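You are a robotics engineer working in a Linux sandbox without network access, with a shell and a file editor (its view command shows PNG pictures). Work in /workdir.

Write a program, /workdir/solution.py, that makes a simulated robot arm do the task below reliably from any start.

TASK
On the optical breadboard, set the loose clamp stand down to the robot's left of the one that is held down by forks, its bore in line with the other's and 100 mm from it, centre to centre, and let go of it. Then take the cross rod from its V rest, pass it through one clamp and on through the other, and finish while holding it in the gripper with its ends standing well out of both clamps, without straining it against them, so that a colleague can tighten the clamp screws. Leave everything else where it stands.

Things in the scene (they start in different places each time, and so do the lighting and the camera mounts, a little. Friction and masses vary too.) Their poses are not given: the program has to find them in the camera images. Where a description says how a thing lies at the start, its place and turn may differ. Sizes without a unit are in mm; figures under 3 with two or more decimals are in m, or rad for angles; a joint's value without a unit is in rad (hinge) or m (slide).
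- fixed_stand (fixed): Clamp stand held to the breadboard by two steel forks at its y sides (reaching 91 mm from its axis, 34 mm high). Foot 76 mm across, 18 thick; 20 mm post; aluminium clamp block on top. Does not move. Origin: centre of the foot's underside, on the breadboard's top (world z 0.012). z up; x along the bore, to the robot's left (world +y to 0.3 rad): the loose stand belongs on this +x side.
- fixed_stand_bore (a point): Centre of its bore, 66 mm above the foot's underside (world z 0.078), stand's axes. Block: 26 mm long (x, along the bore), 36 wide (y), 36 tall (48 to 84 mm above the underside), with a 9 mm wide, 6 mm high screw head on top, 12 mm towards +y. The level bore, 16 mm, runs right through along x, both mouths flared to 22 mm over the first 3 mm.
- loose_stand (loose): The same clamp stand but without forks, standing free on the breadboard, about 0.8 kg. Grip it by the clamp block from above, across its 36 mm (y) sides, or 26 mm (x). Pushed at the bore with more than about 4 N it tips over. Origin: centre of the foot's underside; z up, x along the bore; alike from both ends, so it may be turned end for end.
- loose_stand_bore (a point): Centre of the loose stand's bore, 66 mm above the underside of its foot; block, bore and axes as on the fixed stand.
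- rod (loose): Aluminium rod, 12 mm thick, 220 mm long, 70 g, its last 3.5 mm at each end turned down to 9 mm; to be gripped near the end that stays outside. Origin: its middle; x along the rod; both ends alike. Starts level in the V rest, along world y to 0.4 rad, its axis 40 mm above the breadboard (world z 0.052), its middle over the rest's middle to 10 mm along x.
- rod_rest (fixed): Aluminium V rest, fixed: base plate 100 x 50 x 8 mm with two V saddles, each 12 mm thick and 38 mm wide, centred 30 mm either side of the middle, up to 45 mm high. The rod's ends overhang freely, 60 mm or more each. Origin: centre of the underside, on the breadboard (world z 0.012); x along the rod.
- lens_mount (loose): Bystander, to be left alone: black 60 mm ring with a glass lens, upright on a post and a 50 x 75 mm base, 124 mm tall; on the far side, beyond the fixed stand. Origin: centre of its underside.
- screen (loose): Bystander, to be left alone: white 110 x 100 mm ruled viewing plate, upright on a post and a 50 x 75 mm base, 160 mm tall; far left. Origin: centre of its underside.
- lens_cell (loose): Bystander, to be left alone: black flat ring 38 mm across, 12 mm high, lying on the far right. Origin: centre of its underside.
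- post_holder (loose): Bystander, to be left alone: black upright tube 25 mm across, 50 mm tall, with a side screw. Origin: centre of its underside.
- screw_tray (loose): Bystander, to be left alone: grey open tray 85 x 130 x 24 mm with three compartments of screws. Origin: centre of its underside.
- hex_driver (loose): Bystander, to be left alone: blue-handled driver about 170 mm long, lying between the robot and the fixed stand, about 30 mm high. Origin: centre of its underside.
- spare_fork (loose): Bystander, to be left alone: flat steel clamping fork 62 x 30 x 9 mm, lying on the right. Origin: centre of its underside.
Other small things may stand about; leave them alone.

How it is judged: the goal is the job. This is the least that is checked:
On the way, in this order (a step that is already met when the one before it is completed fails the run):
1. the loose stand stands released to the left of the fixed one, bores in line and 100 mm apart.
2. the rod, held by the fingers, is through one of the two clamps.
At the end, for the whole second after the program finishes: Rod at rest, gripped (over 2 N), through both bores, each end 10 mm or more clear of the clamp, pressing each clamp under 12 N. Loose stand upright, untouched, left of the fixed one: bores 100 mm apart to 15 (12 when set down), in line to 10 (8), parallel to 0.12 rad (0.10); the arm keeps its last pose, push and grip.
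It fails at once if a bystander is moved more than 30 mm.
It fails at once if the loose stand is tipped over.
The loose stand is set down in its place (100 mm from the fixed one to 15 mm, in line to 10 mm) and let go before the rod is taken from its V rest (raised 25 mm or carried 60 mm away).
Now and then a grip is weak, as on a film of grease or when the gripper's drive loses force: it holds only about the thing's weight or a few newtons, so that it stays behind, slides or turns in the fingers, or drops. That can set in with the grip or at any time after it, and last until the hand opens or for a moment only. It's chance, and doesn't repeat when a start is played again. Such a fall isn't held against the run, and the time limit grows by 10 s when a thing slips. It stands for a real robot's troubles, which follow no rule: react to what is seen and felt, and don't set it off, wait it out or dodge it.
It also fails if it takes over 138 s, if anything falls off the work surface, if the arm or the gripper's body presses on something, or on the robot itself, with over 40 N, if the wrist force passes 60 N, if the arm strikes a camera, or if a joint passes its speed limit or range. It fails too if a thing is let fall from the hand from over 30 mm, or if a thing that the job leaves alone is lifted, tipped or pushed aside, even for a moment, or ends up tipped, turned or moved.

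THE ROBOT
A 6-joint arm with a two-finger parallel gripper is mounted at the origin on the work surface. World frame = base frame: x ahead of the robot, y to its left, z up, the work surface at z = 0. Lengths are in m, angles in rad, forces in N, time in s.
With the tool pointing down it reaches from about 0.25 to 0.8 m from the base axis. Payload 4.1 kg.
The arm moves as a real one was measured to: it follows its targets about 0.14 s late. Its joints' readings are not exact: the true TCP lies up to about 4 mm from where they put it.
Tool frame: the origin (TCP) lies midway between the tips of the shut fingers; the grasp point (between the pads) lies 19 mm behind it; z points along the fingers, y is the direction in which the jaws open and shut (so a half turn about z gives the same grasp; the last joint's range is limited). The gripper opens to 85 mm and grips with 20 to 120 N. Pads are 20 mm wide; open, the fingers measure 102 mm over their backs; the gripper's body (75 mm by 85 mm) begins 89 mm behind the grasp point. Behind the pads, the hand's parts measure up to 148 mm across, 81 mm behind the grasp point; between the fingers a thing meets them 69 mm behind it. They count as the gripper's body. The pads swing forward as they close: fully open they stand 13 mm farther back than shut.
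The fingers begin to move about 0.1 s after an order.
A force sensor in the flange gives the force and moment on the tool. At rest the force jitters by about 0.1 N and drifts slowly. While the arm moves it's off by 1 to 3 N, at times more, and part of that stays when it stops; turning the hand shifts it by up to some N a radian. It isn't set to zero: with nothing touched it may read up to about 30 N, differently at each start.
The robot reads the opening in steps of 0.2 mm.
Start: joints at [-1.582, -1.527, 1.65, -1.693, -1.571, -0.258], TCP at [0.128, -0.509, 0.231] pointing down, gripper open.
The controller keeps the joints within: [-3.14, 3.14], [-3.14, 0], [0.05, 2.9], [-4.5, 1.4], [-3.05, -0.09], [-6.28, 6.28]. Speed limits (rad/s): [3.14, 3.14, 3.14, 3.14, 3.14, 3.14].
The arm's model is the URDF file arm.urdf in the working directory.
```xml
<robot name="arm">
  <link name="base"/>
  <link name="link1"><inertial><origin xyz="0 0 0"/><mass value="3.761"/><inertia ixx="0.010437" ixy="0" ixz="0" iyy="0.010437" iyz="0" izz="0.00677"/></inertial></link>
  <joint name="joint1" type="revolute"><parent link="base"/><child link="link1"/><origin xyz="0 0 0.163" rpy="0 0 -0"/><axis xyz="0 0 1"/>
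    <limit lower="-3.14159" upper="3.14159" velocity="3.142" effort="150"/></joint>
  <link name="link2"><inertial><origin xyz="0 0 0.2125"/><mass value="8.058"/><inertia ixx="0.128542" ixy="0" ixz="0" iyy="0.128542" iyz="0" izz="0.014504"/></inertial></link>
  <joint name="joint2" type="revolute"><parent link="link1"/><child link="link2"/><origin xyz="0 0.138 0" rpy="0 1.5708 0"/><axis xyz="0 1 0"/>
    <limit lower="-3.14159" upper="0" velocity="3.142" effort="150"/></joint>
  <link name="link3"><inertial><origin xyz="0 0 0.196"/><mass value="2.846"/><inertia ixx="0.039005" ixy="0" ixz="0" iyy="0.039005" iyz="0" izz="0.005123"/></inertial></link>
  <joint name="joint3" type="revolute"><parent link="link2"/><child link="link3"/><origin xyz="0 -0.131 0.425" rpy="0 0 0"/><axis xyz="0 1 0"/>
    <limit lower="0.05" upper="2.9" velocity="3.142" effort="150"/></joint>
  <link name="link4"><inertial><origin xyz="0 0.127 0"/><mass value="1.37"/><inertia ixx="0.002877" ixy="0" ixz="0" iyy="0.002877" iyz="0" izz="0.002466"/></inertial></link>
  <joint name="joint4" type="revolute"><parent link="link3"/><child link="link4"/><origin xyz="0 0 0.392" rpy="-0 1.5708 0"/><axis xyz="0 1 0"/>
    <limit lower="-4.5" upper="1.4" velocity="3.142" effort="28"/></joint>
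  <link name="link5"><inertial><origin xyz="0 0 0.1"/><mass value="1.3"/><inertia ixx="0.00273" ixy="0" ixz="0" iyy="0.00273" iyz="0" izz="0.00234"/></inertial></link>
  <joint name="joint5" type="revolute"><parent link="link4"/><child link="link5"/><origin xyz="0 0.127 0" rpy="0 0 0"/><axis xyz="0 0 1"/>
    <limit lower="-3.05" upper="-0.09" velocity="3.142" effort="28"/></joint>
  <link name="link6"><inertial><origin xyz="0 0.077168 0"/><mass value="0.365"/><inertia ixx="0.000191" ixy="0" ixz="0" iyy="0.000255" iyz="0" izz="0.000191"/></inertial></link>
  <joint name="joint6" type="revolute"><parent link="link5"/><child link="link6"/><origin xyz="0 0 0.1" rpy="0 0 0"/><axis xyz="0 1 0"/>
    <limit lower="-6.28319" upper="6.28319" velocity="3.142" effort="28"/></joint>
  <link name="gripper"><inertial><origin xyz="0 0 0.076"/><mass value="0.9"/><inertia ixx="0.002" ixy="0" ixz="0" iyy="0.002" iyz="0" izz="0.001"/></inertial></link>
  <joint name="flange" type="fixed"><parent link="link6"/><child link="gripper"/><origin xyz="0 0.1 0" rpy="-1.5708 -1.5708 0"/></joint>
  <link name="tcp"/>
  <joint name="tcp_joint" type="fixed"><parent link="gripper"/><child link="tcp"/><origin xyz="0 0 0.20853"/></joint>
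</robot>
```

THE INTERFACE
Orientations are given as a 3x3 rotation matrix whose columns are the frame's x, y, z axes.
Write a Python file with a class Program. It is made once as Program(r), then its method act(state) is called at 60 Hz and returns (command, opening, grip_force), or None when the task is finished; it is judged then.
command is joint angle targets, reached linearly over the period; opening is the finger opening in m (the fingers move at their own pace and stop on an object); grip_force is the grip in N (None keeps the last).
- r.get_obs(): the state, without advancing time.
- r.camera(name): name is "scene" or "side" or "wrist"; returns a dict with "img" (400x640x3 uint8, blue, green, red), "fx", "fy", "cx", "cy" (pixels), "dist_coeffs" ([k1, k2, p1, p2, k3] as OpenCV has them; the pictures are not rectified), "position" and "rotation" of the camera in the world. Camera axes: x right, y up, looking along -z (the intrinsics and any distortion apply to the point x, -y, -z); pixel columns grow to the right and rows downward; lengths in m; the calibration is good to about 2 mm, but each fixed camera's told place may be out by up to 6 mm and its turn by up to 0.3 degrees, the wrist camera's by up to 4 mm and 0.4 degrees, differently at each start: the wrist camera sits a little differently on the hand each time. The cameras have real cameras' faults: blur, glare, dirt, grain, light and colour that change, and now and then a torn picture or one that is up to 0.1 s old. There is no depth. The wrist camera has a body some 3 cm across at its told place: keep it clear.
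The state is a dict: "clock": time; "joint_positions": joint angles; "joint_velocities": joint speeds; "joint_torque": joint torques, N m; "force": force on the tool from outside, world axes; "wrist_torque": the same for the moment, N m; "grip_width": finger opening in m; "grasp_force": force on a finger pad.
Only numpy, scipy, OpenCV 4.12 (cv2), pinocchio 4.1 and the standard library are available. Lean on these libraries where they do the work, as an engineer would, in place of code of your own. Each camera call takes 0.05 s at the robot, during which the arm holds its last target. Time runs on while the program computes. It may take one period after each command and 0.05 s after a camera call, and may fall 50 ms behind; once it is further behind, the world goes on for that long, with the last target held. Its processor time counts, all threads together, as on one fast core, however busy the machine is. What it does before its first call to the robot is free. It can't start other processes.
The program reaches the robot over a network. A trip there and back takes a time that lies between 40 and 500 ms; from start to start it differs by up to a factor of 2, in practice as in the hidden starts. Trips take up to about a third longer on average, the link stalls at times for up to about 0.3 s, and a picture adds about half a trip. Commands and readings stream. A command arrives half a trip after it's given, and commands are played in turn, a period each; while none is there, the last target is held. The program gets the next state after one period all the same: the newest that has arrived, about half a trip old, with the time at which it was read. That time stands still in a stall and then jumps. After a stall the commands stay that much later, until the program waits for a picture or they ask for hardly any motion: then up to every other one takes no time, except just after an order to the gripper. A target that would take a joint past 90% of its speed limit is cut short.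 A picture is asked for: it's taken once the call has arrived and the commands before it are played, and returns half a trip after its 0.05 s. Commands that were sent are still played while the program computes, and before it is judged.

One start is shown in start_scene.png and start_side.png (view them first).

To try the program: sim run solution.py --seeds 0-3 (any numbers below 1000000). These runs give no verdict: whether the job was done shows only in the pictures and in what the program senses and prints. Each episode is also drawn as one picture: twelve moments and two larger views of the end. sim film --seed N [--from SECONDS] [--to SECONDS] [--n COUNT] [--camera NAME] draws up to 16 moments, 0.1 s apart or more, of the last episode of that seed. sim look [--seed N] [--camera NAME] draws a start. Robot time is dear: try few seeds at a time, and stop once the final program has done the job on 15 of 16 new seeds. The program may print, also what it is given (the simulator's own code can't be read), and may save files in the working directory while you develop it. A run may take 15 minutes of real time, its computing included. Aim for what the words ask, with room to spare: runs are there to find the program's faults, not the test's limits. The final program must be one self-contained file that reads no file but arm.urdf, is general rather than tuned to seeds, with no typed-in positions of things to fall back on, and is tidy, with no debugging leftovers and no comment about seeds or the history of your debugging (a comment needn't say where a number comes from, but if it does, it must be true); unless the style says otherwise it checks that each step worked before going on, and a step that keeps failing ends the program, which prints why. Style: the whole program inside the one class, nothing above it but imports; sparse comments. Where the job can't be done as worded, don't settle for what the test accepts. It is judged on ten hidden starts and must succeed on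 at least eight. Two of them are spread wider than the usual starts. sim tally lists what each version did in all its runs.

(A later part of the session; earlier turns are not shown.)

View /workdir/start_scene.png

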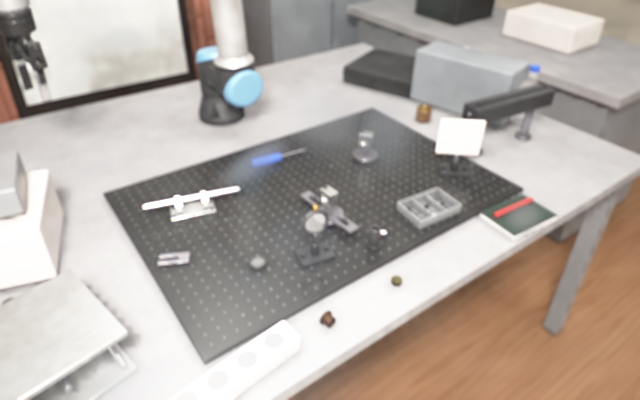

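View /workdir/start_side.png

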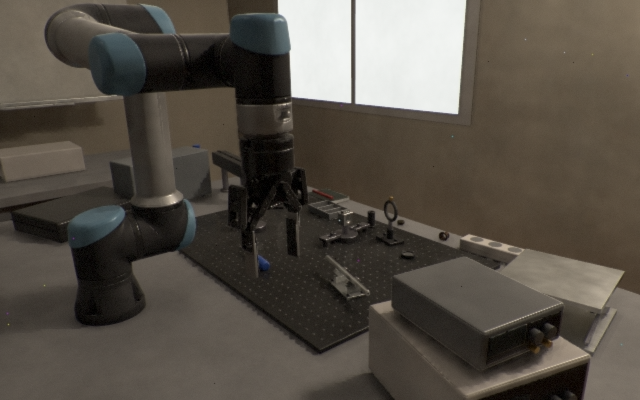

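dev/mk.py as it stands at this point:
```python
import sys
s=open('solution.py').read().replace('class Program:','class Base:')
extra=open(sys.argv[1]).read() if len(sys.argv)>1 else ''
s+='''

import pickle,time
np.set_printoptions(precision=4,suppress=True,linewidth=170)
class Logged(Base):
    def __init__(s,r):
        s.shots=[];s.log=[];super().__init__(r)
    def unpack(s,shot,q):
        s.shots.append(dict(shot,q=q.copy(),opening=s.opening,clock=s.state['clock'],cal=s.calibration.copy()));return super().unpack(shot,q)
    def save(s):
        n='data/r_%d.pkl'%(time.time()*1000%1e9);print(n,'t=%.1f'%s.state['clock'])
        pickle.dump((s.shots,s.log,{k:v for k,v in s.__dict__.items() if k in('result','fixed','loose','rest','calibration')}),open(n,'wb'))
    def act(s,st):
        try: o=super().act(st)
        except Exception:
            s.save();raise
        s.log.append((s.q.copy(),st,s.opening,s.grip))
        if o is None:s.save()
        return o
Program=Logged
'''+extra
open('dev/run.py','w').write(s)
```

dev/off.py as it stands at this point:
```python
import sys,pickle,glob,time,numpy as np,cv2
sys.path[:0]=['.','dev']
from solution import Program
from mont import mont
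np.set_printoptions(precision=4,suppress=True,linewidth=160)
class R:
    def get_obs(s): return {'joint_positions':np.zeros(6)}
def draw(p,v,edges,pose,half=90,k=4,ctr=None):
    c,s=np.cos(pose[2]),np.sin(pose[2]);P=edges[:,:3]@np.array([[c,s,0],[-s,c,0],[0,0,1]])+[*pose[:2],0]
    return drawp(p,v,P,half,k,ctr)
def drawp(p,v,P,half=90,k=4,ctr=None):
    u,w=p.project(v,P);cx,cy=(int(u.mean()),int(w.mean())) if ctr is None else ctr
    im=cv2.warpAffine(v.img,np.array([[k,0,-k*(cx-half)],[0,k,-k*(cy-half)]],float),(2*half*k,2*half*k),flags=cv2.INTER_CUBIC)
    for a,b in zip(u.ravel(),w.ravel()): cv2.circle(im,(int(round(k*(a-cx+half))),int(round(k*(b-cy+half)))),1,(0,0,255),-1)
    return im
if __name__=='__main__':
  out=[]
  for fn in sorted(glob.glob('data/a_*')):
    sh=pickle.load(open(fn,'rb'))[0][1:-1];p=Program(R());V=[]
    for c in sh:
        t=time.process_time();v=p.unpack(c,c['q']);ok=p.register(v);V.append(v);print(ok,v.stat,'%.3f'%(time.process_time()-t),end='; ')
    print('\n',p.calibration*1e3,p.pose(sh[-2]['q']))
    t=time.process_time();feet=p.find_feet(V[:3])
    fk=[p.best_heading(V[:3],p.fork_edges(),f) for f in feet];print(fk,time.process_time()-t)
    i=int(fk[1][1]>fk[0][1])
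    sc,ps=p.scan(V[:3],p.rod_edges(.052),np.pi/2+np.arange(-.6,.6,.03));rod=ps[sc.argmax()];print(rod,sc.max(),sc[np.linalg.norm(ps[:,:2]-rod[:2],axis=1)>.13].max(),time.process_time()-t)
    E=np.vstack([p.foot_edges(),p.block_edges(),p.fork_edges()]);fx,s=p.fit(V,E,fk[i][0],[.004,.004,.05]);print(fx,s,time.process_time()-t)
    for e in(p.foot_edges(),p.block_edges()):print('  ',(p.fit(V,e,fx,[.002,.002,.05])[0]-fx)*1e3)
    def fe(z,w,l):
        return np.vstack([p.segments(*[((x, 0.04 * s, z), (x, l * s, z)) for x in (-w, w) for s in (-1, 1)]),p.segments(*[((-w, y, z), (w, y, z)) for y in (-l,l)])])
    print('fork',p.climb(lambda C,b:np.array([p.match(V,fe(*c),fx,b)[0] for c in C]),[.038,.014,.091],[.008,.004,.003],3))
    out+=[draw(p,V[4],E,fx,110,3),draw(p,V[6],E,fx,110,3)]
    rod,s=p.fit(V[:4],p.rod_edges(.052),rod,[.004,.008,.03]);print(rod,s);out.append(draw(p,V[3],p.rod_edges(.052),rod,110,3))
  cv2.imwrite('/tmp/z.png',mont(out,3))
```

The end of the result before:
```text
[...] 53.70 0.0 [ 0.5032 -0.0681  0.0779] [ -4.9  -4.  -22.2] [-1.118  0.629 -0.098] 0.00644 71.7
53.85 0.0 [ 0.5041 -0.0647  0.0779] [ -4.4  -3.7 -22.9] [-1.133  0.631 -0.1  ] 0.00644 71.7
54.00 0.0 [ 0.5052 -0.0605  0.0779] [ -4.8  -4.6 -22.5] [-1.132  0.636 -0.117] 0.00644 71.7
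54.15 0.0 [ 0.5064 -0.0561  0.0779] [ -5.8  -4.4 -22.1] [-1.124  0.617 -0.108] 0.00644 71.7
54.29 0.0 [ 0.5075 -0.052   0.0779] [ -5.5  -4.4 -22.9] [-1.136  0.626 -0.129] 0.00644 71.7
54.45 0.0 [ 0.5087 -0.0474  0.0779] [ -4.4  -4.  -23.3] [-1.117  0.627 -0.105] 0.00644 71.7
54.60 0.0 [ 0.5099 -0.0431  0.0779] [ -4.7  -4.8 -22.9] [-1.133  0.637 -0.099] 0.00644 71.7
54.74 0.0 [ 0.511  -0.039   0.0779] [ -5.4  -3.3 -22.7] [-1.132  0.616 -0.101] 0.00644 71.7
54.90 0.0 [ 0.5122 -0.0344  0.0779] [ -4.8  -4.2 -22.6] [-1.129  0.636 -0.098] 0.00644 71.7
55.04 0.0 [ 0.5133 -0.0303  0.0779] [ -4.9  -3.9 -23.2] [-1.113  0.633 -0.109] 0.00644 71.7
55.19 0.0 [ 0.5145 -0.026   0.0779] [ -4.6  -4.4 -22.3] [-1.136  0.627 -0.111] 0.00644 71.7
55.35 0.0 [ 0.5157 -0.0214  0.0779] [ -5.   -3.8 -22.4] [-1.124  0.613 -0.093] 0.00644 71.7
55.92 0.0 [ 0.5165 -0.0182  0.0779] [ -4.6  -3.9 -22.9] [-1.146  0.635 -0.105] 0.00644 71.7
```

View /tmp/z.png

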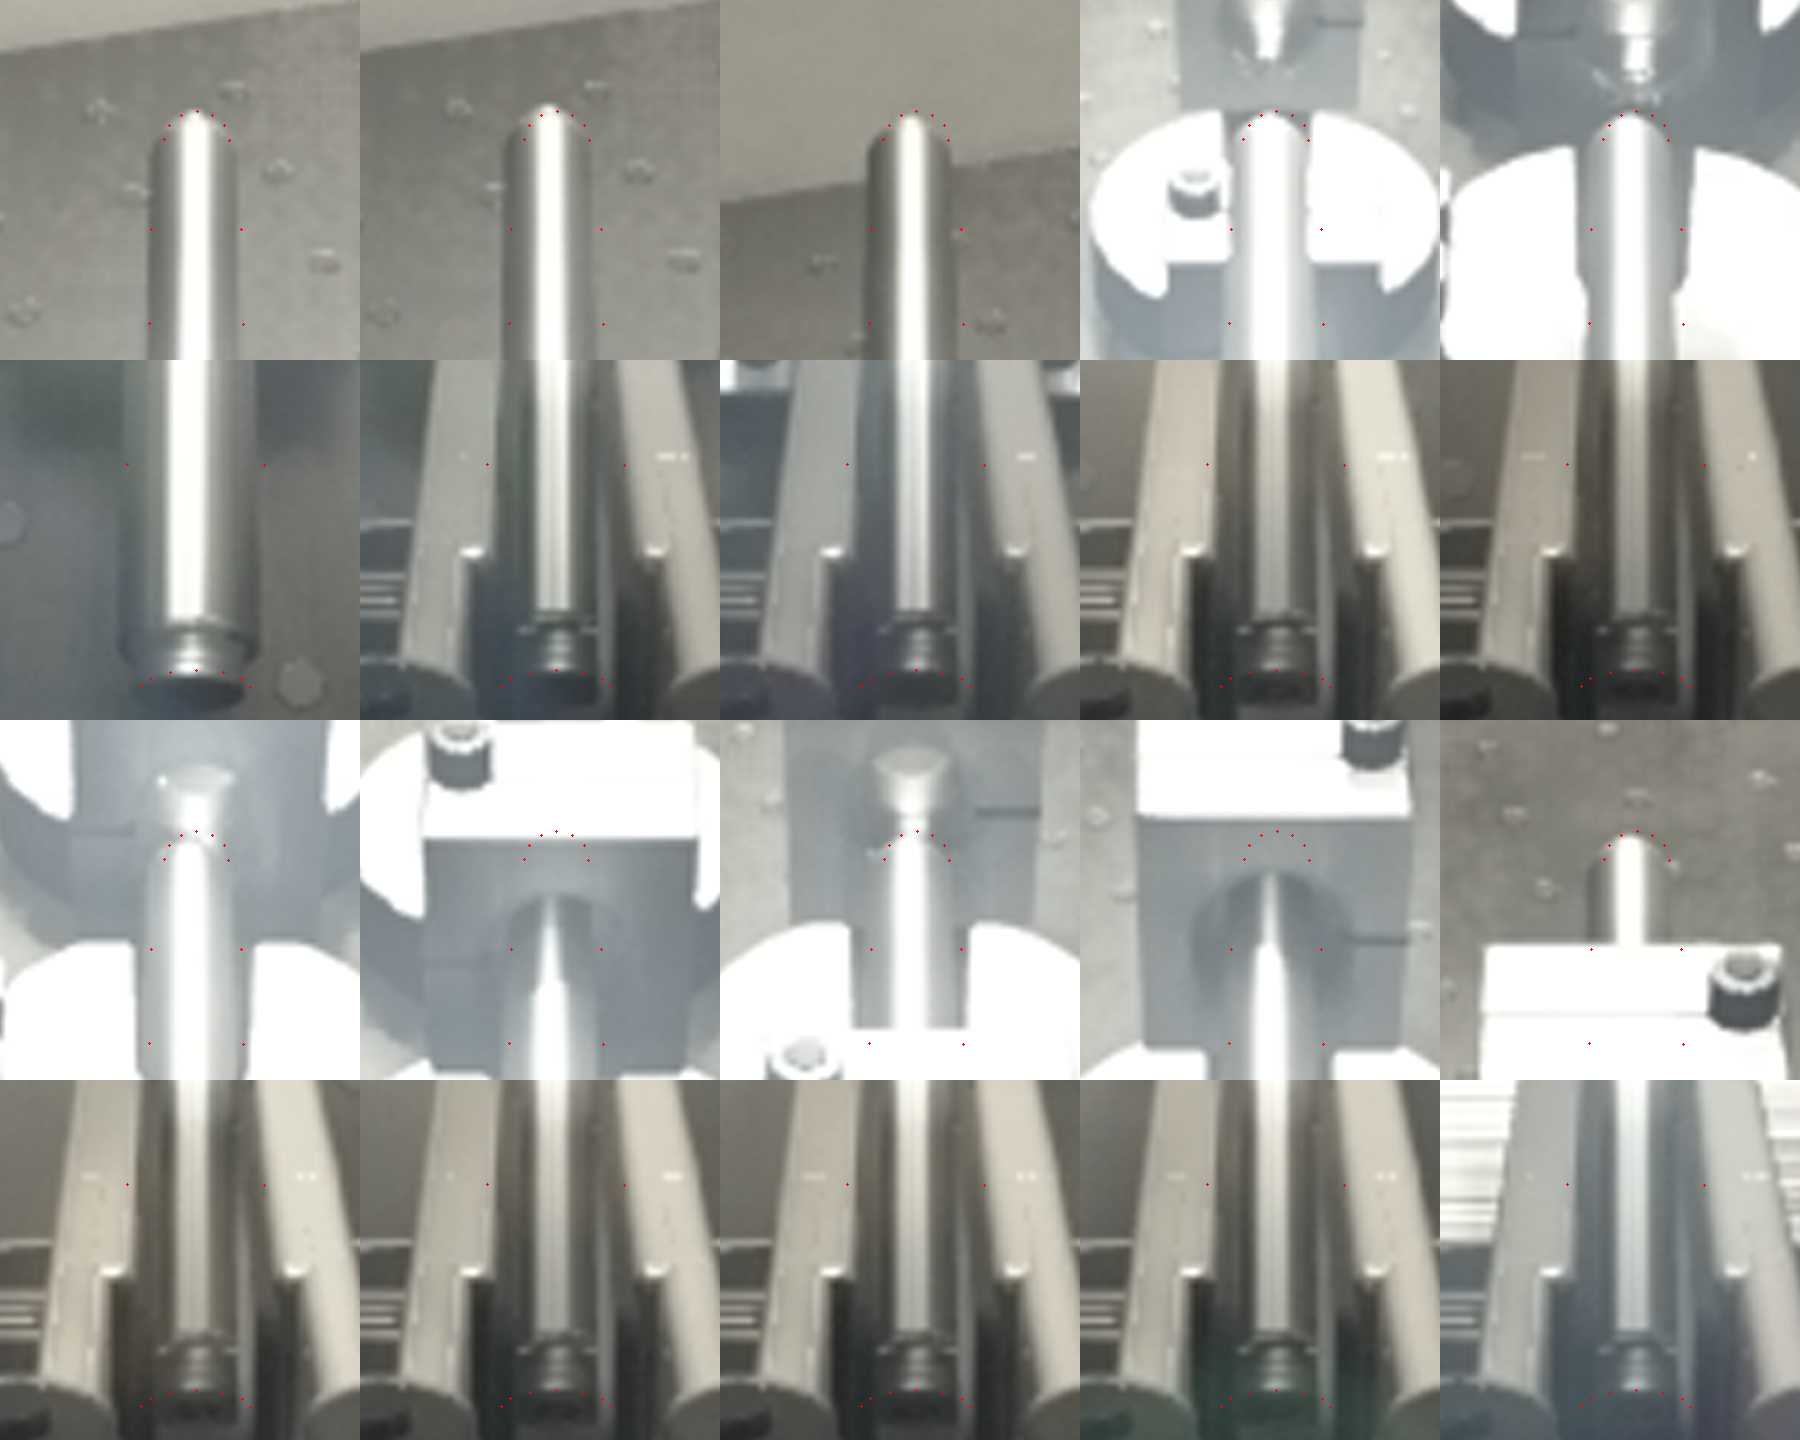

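```bash
cd /workdir; python3 - <<'E'
s=open('dev/mk.py').read()
s=s.replace("s.shots=[];s.log=[];","s.shots=[];s.log=[];s.n='data/r_%d.pkl'%(time.time()*1e6%1e12);print(s.n);s.fh=open(s.n,'wb',buffering=0);")
s=s.replace("s.shots.append(dict(shot,q=q.copy(),opening=s.opening,clock=s.state['clock'],cal=s.calibration.copy()))","pickle.dump(('shot',dict(shot,q=q.copy(),opening=s.opening,clock=s.state['clock'],cal=s.calibration.copy())),s.fh)")
a=s.index("    def save");b=s.index("Program=Logged")
s=s[:a]+'''    def act(s,st):
        o=super().act(st)
        pickle.dump(('log',(s.q.copy(),st,s.opening,s.grip)),s.fh)
        return o
'''+s[b:]
open('dev/mk.py','w').write(s)
s=open('dev/off.py').read()
s=s[:s.index("if __name__")]+'''def load(n):
    f=open(n,'rb');sh=[];log=[]
    while 1:
        try:k,v=pickle.load(f)
        except Exception:break
        (sh if k=='shot' else log).append(v)
    return sh,log
'''
open('dev/off.py','w').write(s)
E
python3 dev/mk.py; sim run dev/run.py --seeds 1; sim run dev/run.py --seeds 5
```

```text
seed 1: stopped at 52.86 s: the force at the wrist passed 60 N (52.86 s, 0.74 s of it while the program computed)
  peaks (forces smoothed over 0.04 s; joint_speed as a share of its limit): {'wrist_N': 60.52, 'joint_speed': 0.7}
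  printed:
    data/r_215747011490.pkl
    scan [ 0.5254 -0.2295  0.    ] 1.2560984
    scan [ 0.5574 -0.0075  0.    ] 0.7049603
    scan [0.4254 0.4065 0.    ] 0.2705971
    scan [0.4614 0.3385 1.5708] 0.76230294
    scan [0.7034 0.4065 1.1208] 0.48528308
    scan [ 0.5794 -0.3775  1.3708] 0.4702964
    [(array([ 0.5254, -0.2295,  0.875 ]), np.float32(0.057866674)), (array([ 0.5574, -0.0075,  1.85  ]), np.float32(1.6338516))] [ 0.5574 -0.0075  1.85  ] [ 0.5254 -0.2295  0.    ] [0.4614 0.3385 1.5708]
    fixed [ 0.5566 -0.0073  1.8386] 1.2341597
    loose [ 0.5253 -0.2307  0.9011] 1.1276437 15.3833
    fixed [ 0.5564 -0.0074  1.8388] 1.1011372 loose [0.5307 0.0902 1.7822] 0.70491874 [ 0.0006  0.0011 -0.0565] 32.5917
    rest [0.4614 0.3395 1.6014] [0.4612 0.3455 0.052 ] 1.060632
    -0.04 [-4.4542 -9.4693 -3.6537] 49.5583
    -0.02 [-4.3347 -9.3894 -3.9615] 51.2667
seed 1 drawn, picture: /workdir/pics/film_10_1.png
1 run
seed 5: ran (56.76 s, 0.68 s of it while the program computed)
  peaks (forces smoothed over 0.04 s; joint_speed as a share of its limit): {'wrist_N': 22.01, 'joint_speed': 0.73}
  printed:
    data/r_215861462979.pkl
    scan [0.3247 0.2696 0.    ] 1.2358894
    scan [0.4767 0.1456 0.    ] 0.7056527
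    scan [0.6847 0.2236 0.    ] 0.32597914
    scan [ 0.4847 -0.1444  1.3708] 0.82926923
    scan [0.6887 0.1956 1.9708] 0.5691359
    scan [ 0.6507 -0.3624  1.5208] 0.4702465
    [(array([0.3247, 0.2696, 0.3   ]), np.float32(0.03169848)), (array([0.4767, 0.1456, 1.45  ]), np.float32(1.53149))] [0.4767 0.1456 1.45  ] [0.3247 0.2696 0.    ] [ 0.4847 -0.1444  1.3708]
    fixed [0.4773 0.1447 1.4404] 1.199881
    loose [0.3245 0.2702 1.3881] 1.107772 13.5833
    fixed [0.4773 0.1449 1.441 ] 1.1222502 loose [0.4906 0.244  1.4484] 0.68675435 [0.0003 0.0001 0.0081] 28.5417
    rest [ 0.4847 -0.1438  1.3583] [ 0.4867 -0.1345  0.052 ] 1.4313886
    -0.04 [  4.1094 -31.6458  -9.1794] 42.1667
    -0.02 [  4.1169 -31.6911 -10.0119] 43.725
    0.01 [  4.1416 -32.0513  -9.3866] 46.3
    0.075 [  3.2391 -31.8789  -9.5266] 49.0583
    0.105 [  4.1811 -31.5901  -9.4469] 52.15
    0.159 [  4.0797 -31.6182 -10.008 ] 55.1583
seed 5 drawn, picture: /workdir/pics/film_11_5.png
1 run
```

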